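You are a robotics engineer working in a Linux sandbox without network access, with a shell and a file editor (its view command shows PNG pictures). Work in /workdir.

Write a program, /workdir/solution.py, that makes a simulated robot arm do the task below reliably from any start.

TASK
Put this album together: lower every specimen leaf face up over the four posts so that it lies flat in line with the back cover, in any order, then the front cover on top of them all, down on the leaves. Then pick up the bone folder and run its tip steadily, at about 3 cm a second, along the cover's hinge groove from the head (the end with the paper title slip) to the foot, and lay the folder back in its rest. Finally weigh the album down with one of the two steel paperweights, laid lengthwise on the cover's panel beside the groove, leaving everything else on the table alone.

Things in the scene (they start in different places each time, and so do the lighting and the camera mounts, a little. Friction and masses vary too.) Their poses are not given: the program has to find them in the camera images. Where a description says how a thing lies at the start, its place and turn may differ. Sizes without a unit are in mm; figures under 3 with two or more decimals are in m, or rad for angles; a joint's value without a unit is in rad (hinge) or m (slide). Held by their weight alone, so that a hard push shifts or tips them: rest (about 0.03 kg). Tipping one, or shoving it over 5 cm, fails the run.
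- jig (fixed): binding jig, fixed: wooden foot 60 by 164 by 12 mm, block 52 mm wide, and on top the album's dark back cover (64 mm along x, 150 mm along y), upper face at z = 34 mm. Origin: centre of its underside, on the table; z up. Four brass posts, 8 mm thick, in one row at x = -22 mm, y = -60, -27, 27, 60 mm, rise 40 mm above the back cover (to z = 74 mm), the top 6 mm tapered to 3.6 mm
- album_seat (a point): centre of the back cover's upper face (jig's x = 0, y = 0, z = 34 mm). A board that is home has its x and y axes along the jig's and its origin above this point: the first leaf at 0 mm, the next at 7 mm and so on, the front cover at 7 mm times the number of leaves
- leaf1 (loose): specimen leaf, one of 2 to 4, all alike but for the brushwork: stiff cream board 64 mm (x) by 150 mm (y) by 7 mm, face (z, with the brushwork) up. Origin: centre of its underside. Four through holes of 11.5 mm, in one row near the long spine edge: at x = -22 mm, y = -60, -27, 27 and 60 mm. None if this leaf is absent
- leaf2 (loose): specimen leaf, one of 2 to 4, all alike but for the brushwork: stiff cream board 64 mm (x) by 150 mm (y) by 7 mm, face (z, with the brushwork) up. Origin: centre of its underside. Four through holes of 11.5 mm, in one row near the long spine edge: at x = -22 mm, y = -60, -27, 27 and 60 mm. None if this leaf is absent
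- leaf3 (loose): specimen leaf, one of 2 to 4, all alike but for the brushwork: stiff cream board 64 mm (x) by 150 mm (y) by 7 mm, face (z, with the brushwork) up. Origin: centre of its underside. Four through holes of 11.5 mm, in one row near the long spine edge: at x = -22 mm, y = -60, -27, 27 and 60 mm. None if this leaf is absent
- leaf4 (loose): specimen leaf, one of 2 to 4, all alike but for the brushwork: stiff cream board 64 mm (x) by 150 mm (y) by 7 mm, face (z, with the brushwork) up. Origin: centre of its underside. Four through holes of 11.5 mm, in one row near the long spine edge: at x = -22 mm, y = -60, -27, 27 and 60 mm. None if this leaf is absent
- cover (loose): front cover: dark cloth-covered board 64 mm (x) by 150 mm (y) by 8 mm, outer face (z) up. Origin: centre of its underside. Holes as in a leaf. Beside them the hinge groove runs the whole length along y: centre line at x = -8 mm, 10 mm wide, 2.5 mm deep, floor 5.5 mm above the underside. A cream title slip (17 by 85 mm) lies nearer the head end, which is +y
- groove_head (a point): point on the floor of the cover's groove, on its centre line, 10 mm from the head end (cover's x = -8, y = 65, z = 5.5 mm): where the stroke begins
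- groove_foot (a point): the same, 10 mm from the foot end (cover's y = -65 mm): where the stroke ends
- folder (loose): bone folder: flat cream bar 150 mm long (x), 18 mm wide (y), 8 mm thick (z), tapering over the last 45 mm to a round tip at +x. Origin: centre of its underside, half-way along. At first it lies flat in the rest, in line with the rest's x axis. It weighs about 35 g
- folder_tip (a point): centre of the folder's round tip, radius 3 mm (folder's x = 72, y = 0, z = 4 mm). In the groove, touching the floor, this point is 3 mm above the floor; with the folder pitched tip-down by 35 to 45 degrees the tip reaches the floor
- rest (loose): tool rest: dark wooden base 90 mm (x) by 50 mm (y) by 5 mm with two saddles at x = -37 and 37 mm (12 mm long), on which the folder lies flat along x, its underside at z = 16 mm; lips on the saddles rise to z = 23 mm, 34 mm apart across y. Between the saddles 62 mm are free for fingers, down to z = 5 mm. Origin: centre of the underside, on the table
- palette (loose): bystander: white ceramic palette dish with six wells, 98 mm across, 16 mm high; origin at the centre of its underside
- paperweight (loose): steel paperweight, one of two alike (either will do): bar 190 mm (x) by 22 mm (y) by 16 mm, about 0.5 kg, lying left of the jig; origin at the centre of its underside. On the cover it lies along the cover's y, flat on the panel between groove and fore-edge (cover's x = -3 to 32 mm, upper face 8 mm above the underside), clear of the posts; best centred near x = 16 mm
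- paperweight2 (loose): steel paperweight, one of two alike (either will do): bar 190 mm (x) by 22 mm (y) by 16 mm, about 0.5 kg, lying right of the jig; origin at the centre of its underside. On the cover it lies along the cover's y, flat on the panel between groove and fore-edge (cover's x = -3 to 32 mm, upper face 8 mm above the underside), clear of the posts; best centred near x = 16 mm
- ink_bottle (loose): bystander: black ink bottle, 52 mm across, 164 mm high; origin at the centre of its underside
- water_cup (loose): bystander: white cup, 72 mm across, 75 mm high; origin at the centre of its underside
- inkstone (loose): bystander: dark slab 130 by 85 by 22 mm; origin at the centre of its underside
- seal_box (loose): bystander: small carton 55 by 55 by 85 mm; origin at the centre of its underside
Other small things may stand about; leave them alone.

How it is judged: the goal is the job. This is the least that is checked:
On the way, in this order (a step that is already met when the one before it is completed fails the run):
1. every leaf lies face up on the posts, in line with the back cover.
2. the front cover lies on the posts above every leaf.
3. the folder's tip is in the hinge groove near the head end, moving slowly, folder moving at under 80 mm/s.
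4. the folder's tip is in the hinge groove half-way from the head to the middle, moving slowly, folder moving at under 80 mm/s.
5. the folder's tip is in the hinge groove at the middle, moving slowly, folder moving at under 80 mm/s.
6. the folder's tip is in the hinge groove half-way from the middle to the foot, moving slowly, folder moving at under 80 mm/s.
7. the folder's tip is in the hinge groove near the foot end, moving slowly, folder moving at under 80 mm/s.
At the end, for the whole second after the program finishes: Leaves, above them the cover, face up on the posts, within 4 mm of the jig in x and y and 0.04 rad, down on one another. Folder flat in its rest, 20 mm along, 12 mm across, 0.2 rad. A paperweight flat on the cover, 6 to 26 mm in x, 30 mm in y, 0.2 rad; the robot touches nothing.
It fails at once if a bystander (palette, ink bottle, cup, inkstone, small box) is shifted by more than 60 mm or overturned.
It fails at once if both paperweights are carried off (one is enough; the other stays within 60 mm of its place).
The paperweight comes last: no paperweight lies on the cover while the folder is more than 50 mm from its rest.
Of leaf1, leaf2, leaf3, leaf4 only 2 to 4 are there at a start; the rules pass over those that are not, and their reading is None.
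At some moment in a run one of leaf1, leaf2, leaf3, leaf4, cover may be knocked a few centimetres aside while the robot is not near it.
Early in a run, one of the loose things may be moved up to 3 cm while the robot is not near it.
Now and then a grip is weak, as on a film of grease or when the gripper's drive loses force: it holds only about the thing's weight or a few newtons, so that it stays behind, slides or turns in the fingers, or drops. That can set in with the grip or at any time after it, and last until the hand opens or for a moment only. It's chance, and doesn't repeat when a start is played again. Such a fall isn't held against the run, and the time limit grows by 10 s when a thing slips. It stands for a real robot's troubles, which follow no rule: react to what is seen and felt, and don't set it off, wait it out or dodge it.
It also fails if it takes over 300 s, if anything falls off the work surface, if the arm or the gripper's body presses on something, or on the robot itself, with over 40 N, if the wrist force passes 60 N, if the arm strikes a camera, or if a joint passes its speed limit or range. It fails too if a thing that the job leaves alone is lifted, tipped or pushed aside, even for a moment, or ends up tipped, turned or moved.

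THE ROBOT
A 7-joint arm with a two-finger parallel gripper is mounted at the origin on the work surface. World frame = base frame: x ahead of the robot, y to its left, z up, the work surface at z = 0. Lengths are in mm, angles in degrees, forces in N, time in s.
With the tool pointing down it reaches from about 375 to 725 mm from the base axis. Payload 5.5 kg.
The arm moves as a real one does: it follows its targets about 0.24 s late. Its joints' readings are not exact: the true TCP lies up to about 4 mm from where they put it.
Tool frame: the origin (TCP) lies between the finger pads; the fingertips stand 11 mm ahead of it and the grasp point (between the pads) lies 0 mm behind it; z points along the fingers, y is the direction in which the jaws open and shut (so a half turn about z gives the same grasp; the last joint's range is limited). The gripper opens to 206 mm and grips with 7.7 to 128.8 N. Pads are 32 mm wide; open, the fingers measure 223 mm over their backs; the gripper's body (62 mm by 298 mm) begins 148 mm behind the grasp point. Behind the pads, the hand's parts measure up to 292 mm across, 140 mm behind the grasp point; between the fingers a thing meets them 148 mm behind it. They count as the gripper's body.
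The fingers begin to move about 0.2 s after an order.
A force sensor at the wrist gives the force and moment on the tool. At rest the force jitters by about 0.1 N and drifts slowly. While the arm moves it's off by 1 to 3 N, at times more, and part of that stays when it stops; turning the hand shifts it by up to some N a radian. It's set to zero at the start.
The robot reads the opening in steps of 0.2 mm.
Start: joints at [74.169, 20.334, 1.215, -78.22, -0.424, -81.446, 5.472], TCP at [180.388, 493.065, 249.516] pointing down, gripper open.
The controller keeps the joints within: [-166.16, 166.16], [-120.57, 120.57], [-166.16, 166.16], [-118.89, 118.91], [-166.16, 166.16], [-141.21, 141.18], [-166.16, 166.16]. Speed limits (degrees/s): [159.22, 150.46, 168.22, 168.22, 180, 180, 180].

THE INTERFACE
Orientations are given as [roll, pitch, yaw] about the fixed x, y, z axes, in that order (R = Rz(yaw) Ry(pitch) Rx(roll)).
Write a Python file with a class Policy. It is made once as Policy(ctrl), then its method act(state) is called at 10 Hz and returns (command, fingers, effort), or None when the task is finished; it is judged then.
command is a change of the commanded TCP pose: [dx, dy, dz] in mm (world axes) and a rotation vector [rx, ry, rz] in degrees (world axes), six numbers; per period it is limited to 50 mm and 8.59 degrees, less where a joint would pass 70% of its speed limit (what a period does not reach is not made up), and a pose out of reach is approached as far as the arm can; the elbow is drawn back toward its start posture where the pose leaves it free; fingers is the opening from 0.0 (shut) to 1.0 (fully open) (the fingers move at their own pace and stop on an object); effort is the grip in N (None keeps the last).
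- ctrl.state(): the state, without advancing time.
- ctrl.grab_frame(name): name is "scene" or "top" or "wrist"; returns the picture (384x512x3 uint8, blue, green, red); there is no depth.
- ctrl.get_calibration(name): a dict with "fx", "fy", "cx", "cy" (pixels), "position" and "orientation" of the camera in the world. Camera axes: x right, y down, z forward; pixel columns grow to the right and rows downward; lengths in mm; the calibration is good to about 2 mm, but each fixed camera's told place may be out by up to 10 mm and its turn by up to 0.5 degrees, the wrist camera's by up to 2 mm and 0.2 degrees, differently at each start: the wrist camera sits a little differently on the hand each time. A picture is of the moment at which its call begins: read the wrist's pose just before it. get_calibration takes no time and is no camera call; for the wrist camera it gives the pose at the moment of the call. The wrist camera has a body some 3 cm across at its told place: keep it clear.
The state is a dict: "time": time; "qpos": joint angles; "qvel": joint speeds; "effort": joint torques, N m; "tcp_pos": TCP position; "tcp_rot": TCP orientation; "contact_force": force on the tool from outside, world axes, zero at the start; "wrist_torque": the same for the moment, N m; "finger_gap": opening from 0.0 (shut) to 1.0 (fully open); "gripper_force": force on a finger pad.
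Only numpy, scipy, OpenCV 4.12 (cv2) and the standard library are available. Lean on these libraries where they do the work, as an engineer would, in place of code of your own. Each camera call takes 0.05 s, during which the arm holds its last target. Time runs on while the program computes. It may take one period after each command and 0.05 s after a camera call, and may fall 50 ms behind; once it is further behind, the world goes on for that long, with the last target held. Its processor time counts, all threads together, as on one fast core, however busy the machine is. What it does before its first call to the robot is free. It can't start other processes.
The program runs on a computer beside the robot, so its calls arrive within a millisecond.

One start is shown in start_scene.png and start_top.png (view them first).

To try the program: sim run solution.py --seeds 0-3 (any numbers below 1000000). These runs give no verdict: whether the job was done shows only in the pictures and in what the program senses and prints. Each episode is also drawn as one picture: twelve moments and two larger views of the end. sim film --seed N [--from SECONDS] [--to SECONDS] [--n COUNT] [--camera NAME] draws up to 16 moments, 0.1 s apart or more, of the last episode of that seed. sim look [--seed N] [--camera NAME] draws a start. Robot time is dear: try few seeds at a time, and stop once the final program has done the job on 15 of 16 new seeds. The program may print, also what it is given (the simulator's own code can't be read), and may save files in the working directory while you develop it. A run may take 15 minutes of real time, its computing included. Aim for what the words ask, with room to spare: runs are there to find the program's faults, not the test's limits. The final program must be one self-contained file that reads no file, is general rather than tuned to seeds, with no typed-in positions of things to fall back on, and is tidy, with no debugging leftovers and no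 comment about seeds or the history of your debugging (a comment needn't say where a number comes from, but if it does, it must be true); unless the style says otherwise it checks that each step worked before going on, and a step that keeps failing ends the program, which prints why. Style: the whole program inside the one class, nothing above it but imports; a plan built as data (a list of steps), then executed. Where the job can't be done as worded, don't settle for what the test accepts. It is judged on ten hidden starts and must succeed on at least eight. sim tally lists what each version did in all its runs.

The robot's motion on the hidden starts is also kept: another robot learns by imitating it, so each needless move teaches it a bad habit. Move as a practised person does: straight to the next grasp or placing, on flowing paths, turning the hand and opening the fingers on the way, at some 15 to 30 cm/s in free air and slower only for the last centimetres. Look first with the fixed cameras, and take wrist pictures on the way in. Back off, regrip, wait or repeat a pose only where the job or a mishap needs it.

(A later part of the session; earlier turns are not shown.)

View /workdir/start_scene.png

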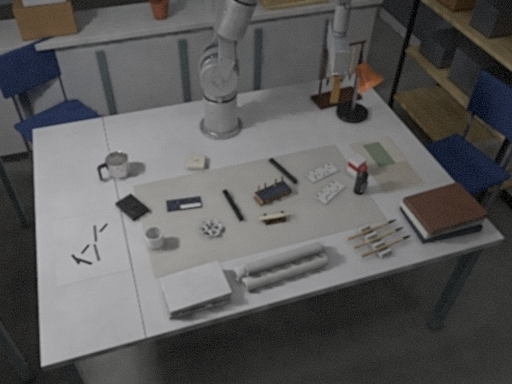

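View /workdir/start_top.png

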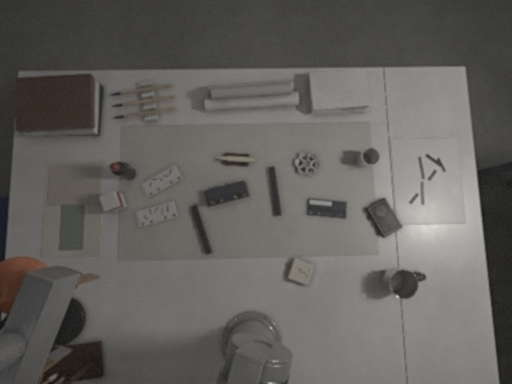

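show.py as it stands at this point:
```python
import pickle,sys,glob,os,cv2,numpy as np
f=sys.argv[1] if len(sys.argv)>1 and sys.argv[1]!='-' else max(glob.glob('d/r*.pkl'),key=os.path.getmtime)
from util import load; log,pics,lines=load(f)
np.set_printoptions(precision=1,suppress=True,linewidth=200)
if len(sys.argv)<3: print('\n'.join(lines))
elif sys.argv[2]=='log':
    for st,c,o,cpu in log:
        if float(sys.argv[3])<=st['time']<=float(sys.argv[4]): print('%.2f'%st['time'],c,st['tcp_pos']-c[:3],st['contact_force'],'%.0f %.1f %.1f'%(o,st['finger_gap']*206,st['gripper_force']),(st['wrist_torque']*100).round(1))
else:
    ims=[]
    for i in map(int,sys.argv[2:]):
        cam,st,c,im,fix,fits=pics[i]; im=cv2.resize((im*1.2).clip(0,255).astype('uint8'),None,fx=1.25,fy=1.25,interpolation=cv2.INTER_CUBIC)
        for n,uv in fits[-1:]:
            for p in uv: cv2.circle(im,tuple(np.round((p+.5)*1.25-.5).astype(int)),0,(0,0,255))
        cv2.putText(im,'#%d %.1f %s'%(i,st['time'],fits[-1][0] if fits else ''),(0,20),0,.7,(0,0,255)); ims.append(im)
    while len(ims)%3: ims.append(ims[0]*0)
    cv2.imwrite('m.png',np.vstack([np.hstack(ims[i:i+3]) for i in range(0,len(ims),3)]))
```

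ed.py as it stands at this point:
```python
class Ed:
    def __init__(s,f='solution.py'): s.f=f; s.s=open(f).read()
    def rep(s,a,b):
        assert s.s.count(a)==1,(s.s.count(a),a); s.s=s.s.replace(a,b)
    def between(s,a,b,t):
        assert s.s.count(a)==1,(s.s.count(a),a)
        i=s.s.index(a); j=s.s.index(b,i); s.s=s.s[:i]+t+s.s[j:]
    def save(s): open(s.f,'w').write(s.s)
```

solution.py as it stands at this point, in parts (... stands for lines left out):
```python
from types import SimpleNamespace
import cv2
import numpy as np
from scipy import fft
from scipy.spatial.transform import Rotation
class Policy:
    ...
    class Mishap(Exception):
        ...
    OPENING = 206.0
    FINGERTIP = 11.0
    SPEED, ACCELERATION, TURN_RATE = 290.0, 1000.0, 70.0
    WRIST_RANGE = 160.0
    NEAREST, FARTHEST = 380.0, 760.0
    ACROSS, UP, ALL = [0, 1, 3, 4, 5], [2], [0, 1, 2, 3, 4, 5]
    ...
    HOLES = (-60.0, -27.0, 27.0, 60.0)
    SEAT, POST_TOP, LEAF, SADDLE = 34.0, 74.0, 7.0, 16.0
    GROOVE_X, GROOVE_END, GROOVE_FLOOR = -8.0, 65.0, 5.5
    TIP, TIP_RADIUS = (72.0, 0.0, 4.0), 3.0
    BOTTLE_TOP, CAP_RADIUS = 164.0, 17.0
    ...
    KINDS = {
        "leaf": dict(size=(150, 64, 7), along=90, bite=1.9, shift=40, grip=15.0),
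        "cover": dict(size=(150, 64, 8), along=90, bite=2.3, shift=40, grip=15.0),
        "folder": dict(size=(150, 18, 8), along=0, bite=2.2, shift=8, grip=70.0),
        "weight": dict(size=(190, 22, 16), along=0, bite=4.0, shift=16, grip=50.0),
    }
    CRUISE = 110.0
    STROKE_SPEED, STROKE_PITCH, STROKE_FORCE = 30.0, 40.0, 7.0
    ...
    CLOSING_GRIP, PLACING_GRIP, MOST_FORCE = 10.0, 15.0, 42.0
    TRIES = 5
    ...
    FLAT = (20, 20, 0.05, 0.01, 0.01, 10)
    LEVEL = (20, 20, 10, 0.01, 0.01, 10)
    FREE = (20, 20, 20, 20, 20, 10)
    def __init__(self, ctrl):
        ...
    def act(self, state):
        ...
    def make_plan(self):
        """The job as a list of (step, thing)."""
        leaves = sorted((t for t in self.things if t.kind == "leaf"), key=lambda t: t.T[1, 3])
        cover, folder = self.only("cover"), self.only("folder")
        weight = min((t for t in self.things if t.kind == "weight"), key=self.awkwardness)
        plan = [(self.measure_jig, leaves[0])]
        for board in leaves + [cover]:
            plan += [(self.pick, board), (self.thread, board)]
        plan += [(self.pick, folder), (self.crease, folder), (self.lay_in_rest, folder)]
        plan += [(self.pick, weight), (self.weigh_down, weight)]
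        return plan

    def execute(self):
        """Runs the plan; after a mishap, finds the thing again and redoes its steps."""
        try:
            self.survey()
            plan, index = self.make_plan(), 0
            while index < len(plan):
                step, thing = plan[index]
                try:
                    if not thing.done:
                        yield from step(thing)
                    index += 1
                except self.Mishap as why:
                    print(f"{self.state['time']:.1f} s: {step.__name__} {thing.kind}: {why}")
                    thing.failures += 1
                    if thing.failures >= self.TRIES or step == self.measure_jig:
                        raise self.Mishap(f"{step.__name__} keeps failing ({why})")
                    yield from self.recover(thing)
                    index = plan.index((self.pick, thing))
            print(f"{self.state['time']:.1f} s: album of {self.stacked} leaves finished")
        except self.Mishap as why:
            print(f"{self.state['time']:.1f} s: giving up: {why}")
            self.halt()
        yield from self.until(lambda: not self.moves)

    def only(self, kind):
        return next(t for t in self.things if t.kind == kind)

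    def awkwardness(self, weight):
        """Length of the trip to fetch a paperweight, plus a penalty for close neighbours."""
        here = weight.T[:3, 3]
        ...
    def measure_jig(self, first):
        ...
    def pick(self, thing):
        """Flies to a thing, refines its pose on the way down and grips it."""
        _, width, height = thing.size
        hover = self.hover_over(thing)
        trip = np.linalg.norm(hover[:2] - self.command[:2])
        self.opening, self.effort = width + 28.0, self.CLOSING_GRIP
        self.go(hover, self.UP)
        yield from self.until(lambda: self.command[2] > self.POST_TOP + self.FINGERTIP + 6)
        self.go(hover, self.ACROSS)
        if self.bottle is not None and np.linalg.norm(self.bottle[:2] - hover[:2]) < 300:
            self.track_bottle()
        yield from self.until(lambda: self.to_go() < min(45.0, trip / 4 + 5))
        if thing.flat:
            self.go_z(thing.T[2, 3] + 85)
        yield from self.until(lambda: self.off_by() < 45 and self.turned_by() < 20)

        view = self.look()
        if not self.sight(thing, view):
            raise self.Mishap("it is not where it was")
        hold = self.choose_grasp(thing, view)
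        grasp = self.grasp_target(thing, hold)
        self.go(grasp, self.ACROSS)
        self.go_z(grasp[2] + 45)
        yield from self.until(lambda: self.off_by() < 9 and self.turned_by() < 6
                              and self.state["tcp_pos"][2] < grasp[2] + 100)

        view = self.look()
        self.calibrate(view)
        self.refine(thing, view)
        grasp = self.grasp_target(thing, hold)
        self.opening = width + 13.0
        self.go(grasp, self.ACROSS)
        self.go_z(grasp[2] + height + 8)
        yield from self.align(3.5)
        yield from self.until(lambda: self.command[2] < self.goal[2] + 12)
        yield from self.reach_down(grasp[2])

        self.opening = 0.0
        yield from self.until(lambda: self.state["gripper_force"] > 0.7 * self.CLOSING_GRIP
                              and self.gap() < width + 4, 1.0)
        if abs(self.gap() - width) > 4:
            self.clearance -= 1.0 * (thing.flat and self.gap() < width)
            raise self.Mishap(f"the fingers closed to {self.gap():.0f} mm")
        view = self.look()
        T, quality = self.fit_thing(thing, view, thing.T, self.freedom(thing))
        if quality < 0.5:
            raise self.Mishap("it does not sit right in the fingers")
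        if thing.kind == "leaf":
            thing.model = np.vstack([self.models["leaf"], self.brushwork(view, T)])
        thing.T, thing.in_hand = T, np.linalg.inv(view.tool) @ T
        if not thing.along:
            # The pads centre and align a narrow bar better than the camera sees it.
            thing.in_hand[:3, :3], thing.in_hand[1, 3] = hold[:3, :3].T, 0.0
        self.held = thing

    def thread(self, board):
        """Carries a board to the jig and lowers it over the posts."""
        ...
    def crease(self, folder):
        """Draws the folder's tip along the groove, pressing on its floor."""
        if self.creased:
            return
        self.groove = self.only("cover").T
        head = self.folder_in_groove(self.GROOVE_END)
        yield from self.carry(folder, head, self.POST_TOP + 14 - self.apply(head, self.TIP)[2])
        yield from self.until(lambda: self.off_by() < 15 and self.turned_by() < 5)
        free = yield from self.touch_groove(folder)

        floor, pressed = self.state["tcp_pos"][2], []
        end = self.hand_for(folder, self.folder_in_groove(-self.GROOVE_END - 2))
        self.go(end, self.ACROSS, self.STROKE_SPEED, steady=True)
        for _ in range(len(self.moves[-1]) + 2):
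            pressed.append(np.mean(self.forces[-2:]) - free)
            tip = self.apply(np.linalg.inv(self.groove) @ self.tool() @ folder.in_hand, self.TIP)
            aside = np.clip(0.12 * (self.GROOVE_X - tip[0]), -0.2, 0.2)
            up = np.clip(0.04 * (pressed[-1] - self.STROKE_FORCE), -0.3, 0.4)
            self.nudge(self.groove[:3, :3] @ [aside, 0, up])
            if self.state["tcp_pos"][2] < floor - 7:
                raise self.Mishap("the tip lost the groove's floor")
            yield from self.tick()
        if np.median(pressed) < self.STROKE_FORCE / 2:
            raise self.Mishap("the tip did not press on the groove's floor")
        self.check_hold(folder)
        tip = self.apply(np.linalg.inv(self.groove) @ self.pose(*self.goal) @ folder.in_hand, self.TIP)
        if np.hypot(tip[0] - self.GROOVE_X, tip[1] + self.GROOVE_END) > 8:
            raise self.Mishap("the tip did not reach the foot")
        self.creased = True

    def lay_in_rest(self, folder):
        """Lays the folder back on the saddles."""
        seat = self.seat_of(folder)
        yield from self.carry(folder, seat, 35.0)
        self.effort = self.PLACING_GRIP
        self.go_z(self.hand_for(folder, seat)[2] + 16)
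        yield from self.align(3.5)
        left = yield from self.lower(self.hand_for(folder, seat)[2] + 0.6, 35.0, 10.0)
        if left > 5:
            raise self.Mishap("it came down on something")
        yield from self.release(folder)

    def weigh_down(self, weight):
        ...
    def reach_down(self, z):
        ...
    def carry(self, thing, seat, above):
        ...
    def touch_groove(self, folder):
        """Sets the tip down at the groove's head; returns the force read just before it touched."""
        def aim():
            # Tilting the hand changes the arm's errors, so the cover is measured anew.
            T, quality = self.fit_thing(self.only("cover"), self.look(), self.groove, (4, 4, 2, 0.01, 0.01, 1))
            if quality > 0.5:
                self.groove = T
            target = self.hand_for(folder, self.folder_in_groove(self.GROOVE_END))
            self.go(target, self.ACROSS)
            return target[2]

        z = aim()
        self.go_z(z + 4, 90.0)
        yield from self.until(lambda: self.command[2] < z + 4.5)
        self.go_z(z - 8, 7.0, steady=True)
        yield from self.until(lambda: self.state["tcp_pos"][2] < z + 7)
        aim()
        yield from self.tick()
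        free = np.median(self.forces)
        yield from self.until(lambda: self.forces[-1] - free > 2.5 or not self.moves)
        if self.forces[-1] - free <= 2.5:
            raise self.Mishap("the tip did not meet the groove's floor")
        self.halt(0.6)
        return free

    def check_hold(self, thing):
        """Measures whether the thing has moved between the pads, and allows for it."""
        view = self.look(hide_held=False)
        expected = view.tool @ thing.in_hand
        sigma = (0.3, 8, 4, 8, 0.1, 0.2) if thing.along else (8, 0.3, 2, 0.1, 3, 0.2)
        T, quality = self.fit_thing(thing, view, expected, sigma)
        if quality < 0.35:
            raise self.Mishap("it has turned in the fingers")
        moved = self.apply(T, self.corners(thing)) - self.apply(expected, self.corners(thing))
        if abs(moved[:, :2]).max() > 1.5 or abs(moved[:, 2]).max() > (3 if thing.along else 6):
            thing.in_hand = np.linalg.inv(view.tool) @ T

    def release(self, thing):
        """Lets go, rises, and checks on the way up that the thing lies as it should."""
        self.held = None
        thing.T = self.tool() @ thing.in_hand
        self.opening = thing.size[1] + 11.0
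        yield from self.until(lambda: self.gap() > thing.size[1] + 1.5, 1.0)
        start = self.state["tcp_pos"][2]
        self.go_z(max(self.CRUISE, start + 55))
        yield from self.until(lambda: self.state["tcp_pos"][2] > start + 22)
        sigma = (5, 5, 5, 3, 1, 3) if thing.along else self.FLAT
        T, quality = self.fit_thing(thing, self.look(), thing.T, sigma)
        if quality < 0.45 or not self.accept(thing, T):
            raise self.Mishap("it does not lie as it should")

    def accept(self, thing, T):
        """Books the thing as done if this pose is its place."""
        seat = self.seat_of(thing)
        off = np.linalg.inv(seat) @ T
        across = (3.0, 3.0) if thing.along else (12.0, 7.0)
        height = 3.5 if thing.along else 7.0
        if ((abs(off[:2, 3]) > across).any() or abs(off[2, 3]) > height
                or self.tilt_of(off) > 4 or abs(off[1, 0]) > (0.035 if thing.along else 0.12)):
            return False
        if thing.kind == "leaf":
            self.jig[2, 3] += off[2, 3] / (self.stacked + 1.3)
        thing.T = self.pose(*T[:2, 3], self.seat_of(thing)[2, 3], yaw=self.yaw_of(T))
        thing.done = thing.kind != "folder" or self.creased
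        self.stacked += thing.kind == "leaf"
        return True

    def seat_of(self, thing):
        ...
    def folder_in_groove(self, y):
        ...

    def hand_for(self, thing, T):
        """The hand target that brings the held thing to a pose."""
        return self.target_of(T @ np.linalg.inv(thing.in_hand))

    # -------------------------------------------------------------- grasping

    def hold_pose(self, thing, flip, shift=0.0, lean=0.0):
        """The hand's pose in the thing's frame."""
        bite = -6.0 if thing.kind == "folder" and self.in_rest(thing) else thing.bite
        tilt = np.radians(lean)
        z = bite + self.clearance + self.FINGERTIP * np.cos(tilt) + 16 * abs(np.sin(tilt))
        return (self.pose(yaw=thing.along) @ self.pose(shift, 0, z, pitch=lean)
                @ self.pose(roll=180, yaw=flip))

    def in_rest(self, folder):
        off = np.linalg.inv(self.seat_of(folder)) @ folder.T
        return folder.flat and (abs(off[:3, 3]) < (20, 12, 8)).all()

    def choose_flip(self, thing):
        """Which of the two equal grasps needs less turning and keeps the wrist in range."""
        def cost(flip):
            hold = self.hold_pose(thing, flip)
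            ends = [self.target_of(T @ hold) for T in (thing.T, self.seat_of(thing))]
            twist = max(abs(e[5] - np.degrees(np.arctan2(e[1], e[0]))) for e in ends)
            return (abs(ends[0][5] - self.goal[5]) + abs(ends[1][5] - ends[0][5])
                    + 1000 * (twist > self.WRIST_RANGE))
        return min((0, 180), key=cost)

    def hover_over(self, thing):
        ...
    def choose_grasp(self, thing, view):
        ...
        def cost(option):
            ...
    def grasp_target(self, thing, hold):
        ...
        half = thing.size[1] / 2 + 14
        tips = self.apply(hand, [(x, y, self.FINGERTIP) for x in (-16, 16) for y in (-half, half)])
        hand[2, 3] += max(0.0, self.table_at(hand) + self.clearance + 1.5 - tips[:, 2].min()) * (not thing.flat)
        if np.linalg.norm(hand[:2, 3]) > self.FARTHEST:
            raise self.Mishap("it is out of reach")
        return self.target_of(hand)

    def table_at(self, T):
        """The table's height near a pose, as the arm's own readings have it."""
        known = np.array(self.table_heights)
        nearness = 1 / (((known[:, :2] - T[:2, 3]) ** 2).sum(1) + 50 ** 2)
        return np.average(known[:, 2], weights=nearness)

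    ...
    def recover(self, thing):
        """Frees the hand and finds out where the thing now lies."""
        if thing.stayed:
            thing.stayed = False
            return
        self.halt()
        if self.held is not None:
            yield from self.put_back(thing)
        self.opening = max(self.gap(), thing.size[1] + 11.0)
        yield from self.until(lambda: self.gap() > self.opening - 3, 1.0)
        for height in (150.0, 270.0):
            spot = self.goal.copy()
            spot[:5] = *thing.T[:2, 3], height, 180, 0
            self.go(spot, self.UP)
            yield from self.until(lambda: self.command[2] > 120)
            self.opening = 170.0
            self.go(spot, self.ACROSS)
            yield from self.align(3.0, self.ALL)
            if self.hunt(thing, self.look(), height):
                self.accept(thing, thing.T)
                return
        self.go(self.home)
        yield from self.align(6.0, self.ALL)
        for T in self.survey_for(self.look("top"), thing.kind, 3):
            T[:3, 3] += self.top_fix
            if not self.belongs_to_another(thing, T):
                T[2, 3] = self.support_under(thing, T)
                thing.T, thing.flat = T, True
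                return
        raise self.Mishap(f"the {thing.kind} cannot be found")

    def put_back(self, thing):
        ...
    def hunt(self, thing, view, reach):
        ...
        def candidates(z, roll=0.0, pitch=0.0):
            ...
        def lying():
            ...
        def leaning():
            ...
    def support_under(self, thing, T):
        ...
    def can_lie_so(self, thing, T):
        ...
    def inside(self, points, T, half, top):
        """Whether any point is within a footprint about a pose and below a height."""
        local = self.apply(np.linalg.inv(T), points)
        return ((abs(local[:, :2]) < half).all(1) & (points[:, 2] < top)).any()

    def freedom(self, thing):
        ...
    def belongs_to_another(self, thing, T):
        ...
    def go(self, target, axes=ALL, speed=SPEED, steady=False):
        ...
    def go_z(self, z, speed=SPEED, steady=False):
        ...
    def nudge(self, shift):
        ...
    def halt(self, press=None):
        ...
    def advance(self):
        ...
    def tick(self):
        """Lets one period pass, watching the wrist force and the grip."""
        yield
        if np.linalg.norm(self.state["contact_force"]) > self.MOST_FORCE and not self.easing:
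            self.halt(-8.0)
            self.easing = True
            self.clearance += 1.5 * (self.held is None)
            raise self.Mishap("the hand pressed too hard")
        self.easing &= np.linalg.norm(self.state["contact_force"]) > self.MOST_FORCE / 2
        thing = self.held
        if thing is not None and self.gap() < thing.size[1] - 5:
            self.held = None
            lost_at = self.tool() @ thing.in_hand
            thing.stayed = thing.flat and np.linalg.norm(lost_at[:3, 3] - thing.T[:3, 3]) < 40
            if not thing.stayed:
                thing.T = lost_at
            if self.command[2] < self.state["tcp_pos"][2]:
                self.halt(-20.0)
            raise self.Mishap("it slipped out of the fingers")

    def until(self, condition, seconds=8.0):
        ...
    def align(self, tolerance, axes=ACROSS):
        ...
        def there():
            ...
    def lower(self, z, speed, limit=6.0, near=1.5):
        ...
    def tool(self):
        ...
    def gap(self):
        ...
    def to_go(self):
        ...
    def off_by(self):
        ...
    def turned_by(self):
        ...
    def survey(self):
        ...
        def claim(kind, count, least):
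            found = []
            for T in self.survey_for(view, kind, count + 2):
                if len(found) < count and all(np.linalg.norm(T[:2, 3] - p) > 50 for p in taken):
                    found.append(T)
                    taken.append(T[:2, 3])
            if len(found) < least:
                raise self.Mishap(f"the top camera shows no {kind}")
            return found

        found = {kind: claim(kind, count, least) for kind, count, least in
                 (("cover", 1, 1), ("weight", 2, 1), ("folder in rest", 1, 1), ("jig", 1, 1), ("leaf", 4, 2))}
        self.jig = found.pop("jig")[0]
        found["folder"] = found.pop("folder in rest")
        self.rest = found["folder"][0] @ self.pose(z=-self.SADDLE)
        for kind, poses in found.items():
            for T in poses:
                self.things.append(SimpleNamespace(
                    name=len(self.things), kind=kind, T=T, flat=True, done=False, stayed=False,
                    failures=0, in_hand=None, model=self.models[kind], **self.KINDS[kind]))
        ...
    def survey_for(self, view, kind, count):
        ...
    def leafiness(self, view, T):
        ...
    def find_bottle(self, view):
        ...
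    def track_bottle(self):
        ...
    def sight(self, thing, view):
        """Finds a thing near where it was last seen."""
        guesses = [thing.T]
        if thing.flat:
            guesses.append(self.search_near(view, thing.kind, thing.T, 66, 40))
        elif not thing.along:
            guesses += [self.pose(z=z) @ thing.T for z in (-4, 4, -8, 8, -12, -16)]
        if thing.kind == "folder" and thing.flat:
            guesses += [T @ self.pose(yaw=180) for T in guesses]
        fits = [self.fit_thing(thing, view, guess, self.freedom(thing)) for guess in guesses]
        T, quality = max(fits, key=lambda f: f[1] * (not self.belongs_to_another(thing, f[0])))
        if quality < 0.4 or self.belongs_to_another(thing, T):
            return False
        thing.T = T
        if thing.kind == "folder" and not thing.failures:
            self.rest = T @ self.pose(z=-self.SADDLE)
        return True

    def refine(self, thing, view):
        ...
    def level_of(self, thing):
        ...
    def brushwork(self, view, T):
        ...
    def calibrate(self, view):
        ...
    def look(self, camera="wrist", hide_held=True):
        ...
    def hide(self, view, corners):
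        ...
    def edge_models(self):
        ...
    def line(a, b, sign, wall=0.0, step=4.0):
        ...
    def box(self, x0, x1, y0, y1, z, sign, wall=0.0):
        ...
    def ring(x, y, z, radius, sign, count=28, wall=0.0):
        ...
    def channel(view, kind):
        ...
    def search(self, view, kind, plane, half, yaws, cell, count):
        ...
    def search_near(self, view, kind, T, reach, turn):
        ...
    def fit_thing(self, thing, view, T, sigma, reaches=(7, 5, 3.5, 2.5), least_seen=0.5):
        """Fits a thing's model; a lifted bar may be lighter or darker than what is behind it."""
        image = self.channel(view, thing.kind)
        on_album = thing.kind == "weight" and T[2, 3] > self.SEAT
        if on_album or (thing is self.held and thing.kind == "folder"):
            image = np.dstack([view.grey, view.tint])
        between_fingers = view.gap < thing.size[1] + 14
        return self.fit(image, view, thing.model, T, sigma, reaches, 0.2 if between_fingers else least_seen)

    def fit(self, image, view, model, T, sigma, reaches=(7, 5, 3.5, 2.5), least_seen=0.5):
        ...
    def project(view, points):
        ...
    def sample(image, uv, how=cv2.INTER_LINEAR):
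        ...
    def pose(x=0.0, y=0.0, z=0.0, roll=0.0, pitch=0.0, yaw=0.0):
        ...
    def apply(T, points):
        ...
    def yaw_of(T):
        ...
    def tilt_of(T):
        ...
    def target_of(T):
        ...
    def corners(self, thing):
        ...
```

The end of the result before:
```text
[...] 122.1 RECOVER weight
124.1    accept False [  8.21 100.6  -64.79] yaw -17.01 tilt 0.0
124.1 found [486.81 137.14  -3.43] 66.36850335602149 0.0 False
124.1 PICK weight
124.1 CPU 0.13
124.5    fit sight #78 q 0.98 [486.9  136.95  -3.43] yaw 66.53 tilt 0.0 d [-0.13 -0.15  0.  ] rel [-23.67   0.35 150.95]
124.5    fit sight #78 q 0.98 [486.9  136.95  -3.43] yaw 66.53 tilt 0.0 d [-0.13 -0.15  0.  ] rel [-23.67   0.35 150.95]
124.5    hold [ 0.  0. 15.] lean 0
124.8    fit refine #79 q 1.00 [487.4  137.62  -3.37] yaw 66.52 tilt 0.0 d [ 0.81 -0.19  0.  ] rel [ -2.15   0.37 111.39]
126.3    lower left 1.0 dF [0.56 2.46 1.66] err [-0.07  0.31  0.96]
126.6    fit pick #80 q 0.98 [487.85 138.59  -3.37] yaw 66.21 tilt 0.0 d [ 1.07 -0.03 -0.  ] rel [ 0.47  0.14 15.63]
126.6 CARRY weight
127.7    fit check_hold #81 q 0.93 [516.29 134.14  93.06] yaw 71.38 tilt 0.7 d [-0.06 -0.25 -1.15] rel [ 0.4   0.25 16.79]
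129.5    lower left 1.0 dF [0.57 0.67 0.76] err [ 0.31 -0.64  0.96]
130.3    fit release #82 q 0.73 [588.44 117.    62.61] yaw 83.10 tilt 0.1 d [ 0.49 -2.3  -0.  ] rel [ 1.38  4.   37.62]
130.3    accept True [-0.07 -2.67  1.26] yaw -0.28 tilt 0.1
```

```bash
cd /workdir && python3 show.py d/r28470.pkl 9 10 11; cp m.png m1.png; python3 show.py d/r8757.pkl 8 9 10; cp m.png m2.png; python3 show.py d/r27531.pkl 42 45 46 48 74 76; python3 -c "
import cv2,numpy as np; cv2.imwrite('m.png',np.vstack([cv2.imread(f) for f in ('m1.png','m2.png','m.png')]))"; python3 show.py d/r27531.pkl log 63.3 65.8
```

View /workdir/m.png

```text
63.43 [568.7 134.1 133.4 180.   40.   87.4] [ 0.4 -1.8 12.5] [ 0.3  1.6 -1.5] 0 17.2 70.0 [160.8  -6.4   2. ]
63.53 [569.3 134.2 126.2 180.   40.   87.4] [-0.8 -0.8 18.7] [0.1 1.1 0.4] 0 17.2 70.0 [154.4  -4.7  -0.7]
63.63 [569.3 134.2 123.3 180.   40.   87.4] [-1.  -1.3 18.8] [-0.1  0.2  0.1] 0 17.2 70.0 [150.1  -8.8   1.7]
63.73 [569.3 134.2 122.9 180.   40.   87.4] [-2.2 -2.2 14.5] [0.2 0.6 0.9] 0 17.2 70.0 [151.8  -7.   -0.6]
63.83 [569.3 134.2 122.2 180.   40.   87.4] [-1.7 -1.5  9.2] [ 0.7  0.5 -0.1] 0 17.2 70.0 [157.   -8.5   0.9]
63.93 [569.3 134.2 121.5 180.   40.   87.4] [-0.4  0.1  5.1] [ 0.6 -0.3 -0.8] 0 17.2 70.0 [158.2  -8.9   1.9]
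64.03 [569.2 134.4 120.8 180.   40.   87.5] [0.3 1.2 3.6] [ 0.4  0.2 -0.3] 0 17.2 70.0 [159.   -7.5   0.1]
64.18 [569.1 134.6 120.1 180.   40.   87.6] [1.7 0.6 3.8] [ 0.3 -0.3  0.6] 0 17.2 70.0 [151.7  -8.2   1.9]
64.28 [569.  134.8 119.4 180.   40.   87.6] [1.8 0.4 3.8] [0.  0.2 0.5] 0 17.2 70.0 [153.3  -7.    1.1]
64.38 [569.  134.8 118.7 180.   40.   87.6] [1.5 0.5 3.5] [ 0.  -0.2 -0.2] 0 17.2 70.0 [154.8  -6.5   0.3]
64.48 [569.  134.8 118.  180.   40.   87.6] [0.8 0.4 3.1] [ 0.3  0.1 -0.3] 0 17.2 70.0 [153.1  -6.5   0.6]
64.58 [569.  134.8 117.3 180.   40.   87.6] [0.3 0.4 2.9] [ 0.1  0.  -0.3] 0 17.2 70.0 [154.1  -6.1  -1.3]
64.68 [569.  134.8 116.6 180.   40.   87.6] [0.3 0.4 2.8] [-0.  -0.2 -0.2] 0 17.2 70.0 [153.8  -6.7   0.4]
64.78 [569.  134.8 115.9 180.   40.   87.6] [0.3 0.4 2.8] [0.1 0.4 0.1] 0 17.2 70.0 [154.9  -7.6   0.7]
64.88 [569.  134.8 115.2 180.   40.   87.6] [0.3 0.4 2.8] [ 0.2  0.2 -0. ] 0 17.2 70.0 [153.5  -6.6   0.2]
64.98 [569.  134.8 114.5 180.   40.   87.6] [0.2 0.4 2.7] [-0.2  0.  -0.1] 0 17.2 70.0 [154.4  -4.9   0.5]
65.08 [569.  134.8 113.8 180.   40.   87.6] [0.2 0.3 2.7] [0.2 0.1 0.1] 0 17.2 70.0 [154.6  -4.9   0.7]
65.18 [569.  134.8 113.  180.   40.   87.6] [0.2 0.3 2.7] [ 0.2 -0.3  0.4] 0 17.2 70.0 [153.7  -7.9  -0.9]
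65.28 [569.  134.8 112.3 180.   40.   87.6] [0.2 0.4 2.7] [0.1 0.1 0.1] 0 17.2 70.0 [153.1  -8.1   0.5]
65.38 [569.  134.8 111.6 180.   40.   87.6] [0.2 0.4 2.7] [0.4 0.2 0.1] 0 17.2 70.0 [154.1  -5.8  -0.7]
65.48 [569.  134.8 111.3 180.   40.   87.6] [0.2 0.4 2.4] [ 0.3  0.4 -0.2] 0 17.2 70.0 [153.5  -6.4  -1.9]
65.58 [569.  134.8 115.8 180.   40.   87.6] [ 0.2  0.4 -2.9] [ 0.2  0.1 -0.2] 0 17.2 70.0 [153.8  -6.7   0.3]
65.68 [569.  134.8 127.8 180.   40.   87.6] [  0.1   0.3 -15.4] [ 0.4  0.6 -0.6] 0 17.9 14.9 [157.4  -7.2  -0.1]
65.78 [569.  134.8 142.5 180.   40.   87.6] [  0.1   0.2 -30.1] [0.1 0.4 0.4] 0 17.9 14.9 [153.5  -6.9  -0.8]
```

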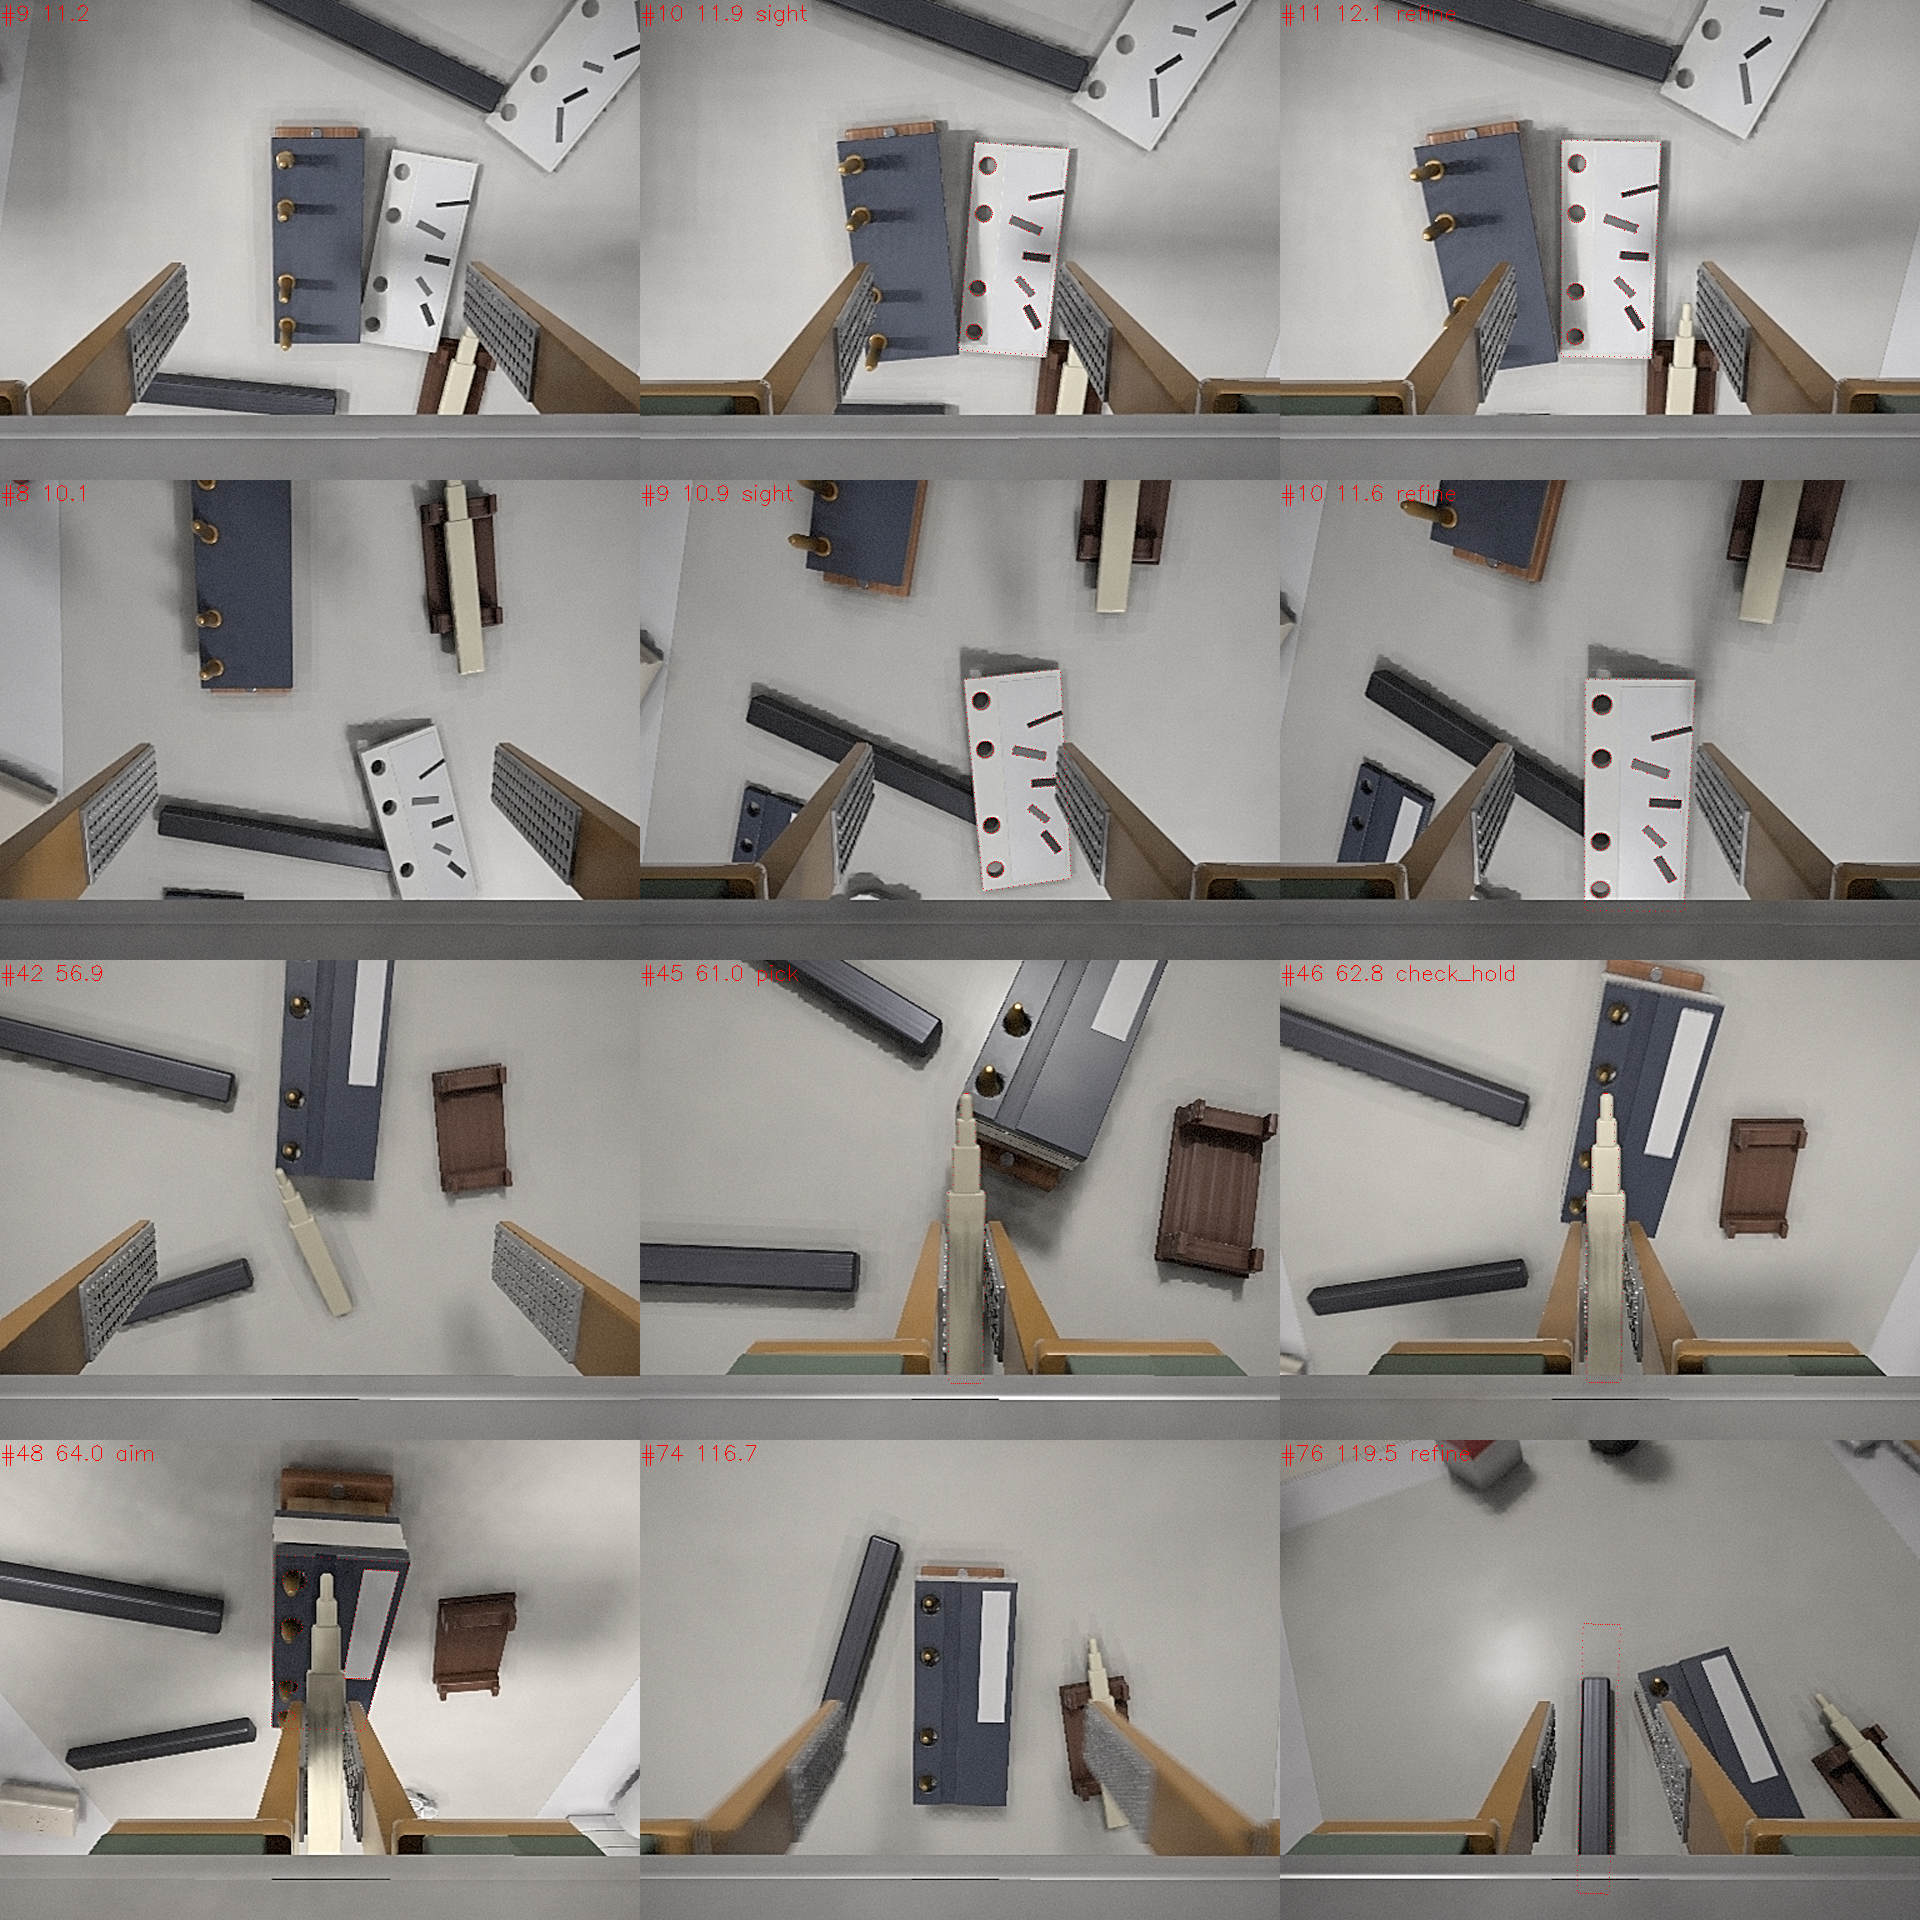

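```bash
cd /workdir && cat > e3.py <<'E'
from ed import Ed
e=Ed()
e.between('''    def execute(self):''','''    def only(self''','''    def execute(self):
        """Runs the plan; after a mishap, finds the thing again and redoes its steps."""
        try:
            self.survey()
            steps = self.make_plan()
            while steps:
                step, thing = steps.pop(0)
                try:
                    if not thing.done:
                        yield from step(thing)
                except self.Mishap as why:
                    print(f"{self.state['time']:.1f} s: {step.__name__} {thing.kind}: {why}")
                    thing.failures += 1
                    if thing.failures >= self.TRIES or step == self.measure_jig:
                        raise self.Mishap(f"{step.__name__} keeps failing ({why})")
                    others = [(s, t) for s, t in steps if t is not thing]
                    steps = [(self.recover, thing)] + self.steps_for(thing) + others
            print(f"{self.state['time']:.1f} s: album of {self.stacked} leaves finished")
        except self.Mishap as why:
            print(f"{self.state['time']:.1f} s: giving up: {why}")
            self.halt()

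''')
e.between('''        cover, folder = self.only("cover"), self.only("folder")
        weight = min''','''    def execute''','''        weight = min((t for t in self.things if t.kind == "weight"), key=self.awkwardness)
        plan = [(self.measure_jig, leaves[0])]
        for thing in leaves + [self.only("cover"), self.only("folder"), weight]:
            plan += self.steps_for(thing)
        return plan

    def steps_for(self, thing):
        steps = {"leaf": [self.pick, self.thread],
                 "cover": [self.pick, self.thread],
                 "folder": [self.pick, self.crease, self.lay_in_rest],
                 "weight": [self.pick, self.weigh_down]}
        return [(step, thing) for step in steps[thing.kind]]

''')
# pick
e.between('''        _, width, height = thing.size
        hover''','''        self.go(hover, self.UP)''','''        hover = self.hover_over(thing)
        trip = np.linalg.norm(hover[:2] - self.command[:2])
        self.opening, self.effort = thing.size[1] + 28.0, self.CLOSING_GRIP
''')
e.rep('''        if thing.flat:
            self.go_z(thing.T[2, 3] + 85)''','''        if not thing.failures:
            self.go_z(thing.T[2, 3] + 85)''')
e.rep('''        grasp = self.grasp_target(thing, hold)
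        self.go(grasp, self.ACROSS)
        self.go_z(grasp[2] + 45)
''','''        grasp = self.grasp_target(thing, hold)
        self.opening = thing.span + 28.0
        self.go(grasp, self.ACROSS)
        if self.turned_by() > 45:
            self.go_z(hover[2])
            yield from self.until(lambda: self.turned_by() < 15)
        self.go_z(grasp[2] + 45)
''')
e.rep('''        self.opening = width + 13.0
        self.go(grasp, self.ACROSS)
        self.go_z(grasp[2] + height + 8)''','''        self.opening = thing.span + 13.0
        self.go(grasp, self.ACROSS)
        self.go_z(grasp[2] + thing.size[2] + 8)''')
e.rep('''                              and self.gap() < width + 4, 1.0)
        if abs(self.gap() - width) > 4:
            self.clearance -= 1.0 * (thing.flat and self.gap() < width)
''','''                              and self.gap() < thing.span + 4 or self.gap() < thing.span - 5, 1.0)
        if abs(self.gap() - thing.span) > 4:
            self.clearance -= 1.0 * (thing.flat and self.gap() < thing.span)
''')
e.rep('''        if self.creased:
            return
''','''        if self.creased:
            return
        if not folder.flat:
            # Picked up leaning, its slope in the fingers is unsure; the rest squares it.
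            yield from self.lay_in_rest(folder)
            yield from self.pick(folder)
''')
e.rep('''        if left > 5:
''','''        if left > (5 if folder.flat else 12):
''')
e.rep('''        self.go_z(z - 8, 7.0, steady=True)''','''        self.go_z(z - 10, 7.0, steady=True)''')
e.rep('''        sigma = (0.3, 8, 4, 8, 0.1, 0.2) if thing.along else (8, 0.3, 2, 0.1, 3, 0.2)
''','''        if not thing.along:
            sigma = (8, 0.3, 2, 0.1, 3, 0.2)
        elif thing.span == thing.size[1]:
            sigma = (0.3, 8, 4, 8, 0.1, 0.2)
        else:
            sigma = (8, 0.3, 4, 0.1, 8, 0.2)
''')
e.rep('''        self.opening = thing.size[1] + 11.0
        yield from self.until(lambda: self.gap() > thing.size[1] + 1.5, 1.0)''','''        self.opening = thing.span + 11.0
        yield from self.until(lambda: self.gap() > thing.span + 1.5, 1.0)''')
e.rep('''        thing.done = thing.kind != "folder" or self.creased
''','''        thing.flat, thing.done = True, thing.kind != "folder" or self.creased
''')
e.between('''    def hold_pose(''','''    def in_rest(''','''    def hold_pose(self, thing, turn, shift=0.0, lean=0.0):
        """The hand's pose in the thing's frame; turned by 0 or 180 it grips the width, else the length."""
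        bite = -6.0 if thing.kind == "folder" and self.in_rest(thing) else thing.bite
        tilt = np.radians(lean)
        z = bite + self.clearance + self.FINGERTIP * np.cos(tilt) + 16 * abs(np.sin(tilt))
        return self.pose(yaw=thing.along + turn) @ self.pose(shift, 0, z, roll=180, pitch=lean)

''')
e.between('''    def choose_flip(''','''    def table_at(''','''    def choose_turn(self, thing, turn=0):
        """Which of two equal grasps, half a turn apart, needs less turning and keeps the wrist in range."""
        def cost(option):
            hold = self.hold_pose(thing, option)
            ends = [self.target_of(T @ hold) for T in (thing.T, self.seat_of(thing))]
            twist = max(abs(e[5] - np.degrees(np.arctan2(e[1], e[0]))) for e in ends)
            return (abs(ends[0][5] - self.goal[5]) + abs(ends[1][5] - ends[0][5])
                    + 1000 * (twist > self.WRIST_RANGE))
        return min((turn, turn + 180), key=cost)

    def hover_over(self, thing):
        hover = self.target_of(thing.T @ self.hold_pose(thing, self.choose_turn(thing)))
        hover[2] = max(self.CRUISE, hover[2] + 70)
        return hover

    def choose_grasp(self, thing, view):
        """The grasp with most room; a board that is hemmed in at its sides is taken by its ends."""
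        length, width, _ = thing.size
        cost, hold = self.best_hold(thing, view, self.choose_turn(thing), width, thing.shift)
        thing.span = width
        if thing.along and cost > 200:
            other_cost, other = self.best_hold(thing, view, self.choose_turn(thing, 90), length, 16)
            if other_cost + 200 < cost:
                hold, thing.span = other, length
        return hold

    def best_hold(self, thing, view, turn, span, reach):
        """Cost and pose of the most central, upright hold with room for the fingers and the hand."""
        along, out = np.meshgrid(np.arange(-64.0, 65), np.arange(span / 2 + 4, span / 2 + 20))
        clutter = 0.0
        for side in (1, -1):
            points = np.dstack([along, side * out, np.full_like(along, 4.0)])
            uv = self.project(view, self.apply(thing.T @ self.pose(yaw=thing.along + turn), points))
            slope = abs(np.gradient(np.log(self.sample(view.grey, uv) + 10), axis=1))
            clutter += ((slope > 0.07) & (self.sample(view.free, uv, cv2.INTER_NEAREST) > 0)).sum(0)
        fingers = [(x, side * (span / 2 + y), self.FINGERTIP - up) for side in (1, -1)
                   for x in (-18, -6, 6, 18) for y, up in ((4, 0), (10, 0), (16, 0), (23, 55))]
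        obstacles = [(self.jig, (32, 82), self.support_under(thing, self.jig) - 3),
                     (self.jig @ self.pose(-22), (5, 65), self.POST_TOP)]
        obstacles += [(self.rest @ self.pose(x), (6, 23), 21) for x in (-37, 37)]
        obstacles += [(t.T @ self.pose(yaw=t.along), np.divide(t.size[:2], 2), t.T[2, 3] + t.size[2] - 2)
                      for t in self.things if t is not thing and not t.done]

        def rate(shift, lean):
            hold = self.hold_pose(thing, turn, shift, lean)
            hand = thing.T @ hold
            cost = abs(shift) + 4 * abs(lean) + 120 * self.table_in_the_way(thing, hand, span)
            if thing.kind != "folder":
                cost += 0.5 * clutter[abs(along[0] - shift) < 21].sum()
            points = self.apply(hand, fingers)
            hits = sum(self.inside(points, *obstacle) for obstacle in obstacles)
            cost += 400 * (hits > 0) + 30 * hits
            if self.bottle is not None:
                x, y, z = self.apply(np.linalg.inv(hand), self.bottle + self.top_fix)
                room = np.hypot(max(abs(x) - 31, 0), max(abs(y) - 149, 0)) - self.CAP_RADIUS
                cost += 20 * max(0.0, 14 - room) * (z < -125)
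            return cost, hold

        options = [rate(shift, lean) for shift in range(-reach, reach + 1, 8) for lean in (0, 7, -7, 14, -14)]
        return min(options, key=lambda option: option[0])

    def table_in_the_way(self, thing, hand, span):
        """How far the hand must stay above its hold on a leaning thing for the fingertips to clear."""
        if thing.flat:
            return 0.0
        tips = self.apply(hand, [(x, side * (span / 2 + 14), self.FINGERTIP)
                                 for x in (-16, 16) for side in (1, -1)])
        return max(0.0, self.table_at(hand) + self.clearance + 1.5 - tips[:, 2].min())

    def grasp_target(self, thing, hold):
        """The hand target for a grasp, with the fingertips kept off the table."""
        hand = thing.T @ hold
        hand[2, 3] += self.table_in_the_way(thing, hand, thing.span)
        if np.linalg.norm(hand[:2, 3]) > self.FARTHEST:
            raise self.Mishap("it is out of reach")
        return self.target_of(hand)

''')
e.rep('''        self.opening = max(self.gap(), thing.size[1] + 11.0)
        yield from self.until(lambda: self.gap() > self.opening - 3, 1.0)
''','''        self.effort = self.CLOSING_GRIP
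        if self.gap() > thing.span - 5:
            self.opening = max(self.gap(), thing.span + 11.0)
            yield from self.until(lambda: self.gap() > self.opening - 3, 1.0)
''')
e.rep('''            self.opening = 170.0
            self.go(spot, self.ACROSS)
            yield from self.align(3.0, self.ALL)
''','''            self.opening = 180.0
            self.go(spot, self.ACROSS)
            yield from self.align(3.0, self.ALL)
            yield from self.until(lambda: self.gap() > self.opening - 3, 1.5)
''')
e.rep('''        """Whether any point is within a footprint about a pose and below a height."""''','''        """How many points are within a footprint about a pose and below a height."""''')
e.rep('''(points[:, 2] < top)).any()''','''(points[:, 2] < top)).sum()''')
e.rep('''self.gap() < thing.size[1] - 5:
            self.held''','''self.gap() < thing.span - 5:
            self.held''')
e.rep('''                    name=len(self.things), kind=kind, T=T, flat=True, done=False, stayed=False,
                    failures=0, in_hand=None, model=self.models[kind], **self.KINDS[kind]))''','''                    kind=kind, T=T, flat=True, done=False, stayed=False, failures=0, in_hand=None,
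                    span=self.KINDS[kind]["size"][1], model=self.models[kind], **self.KINDS[kind]))''')
e.rep('''view.gap < thing.size[1] + 14''','''view.gap < thing.span + 14''')
e.rep('TRIES = 5','TRIES = 7')
e.save()
E
python3 e3.py; grep -n "size\[1\]\|width\|flip" solution.py
```

```text
38:    # size: length, width, height; along: yaw of the length in the thing's frame;
175:        self.opening, self.effort = thing.size[1] + 28.0, self.CLOSING_GRIP
367:        elif thing.span == thing.size[1]:
431:        """The hand's pose in the thing's frame; turned by 0 or 180 it grips the width, else the length."""
458:        length, width, _ = thing.size
459:        cost, hold = self.best_hold(thing, view, self.choose_turn(thing), width, thing.shift)
460:        thing.span = width
593:                        for flip in (0, 180):
594:                            yield T @ self.pose(yaw=flip), self.FREE if thing.along else self.FLAT
607:                    for shift, flip in ((-12, 0), (12, 0), (-12, 180), (12, 180)):
608:                        start = self.pose(*place, yaw=self.yaw_of(T) + flip) @ self.pose(shift, pitch=pitch)
1136:        length, width, height = thing.size
1137:        box = [(x * length / 2, y * width / 2, z) for x in (-1, 1) for y in (-1, 1) for z in (0, height)]
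```

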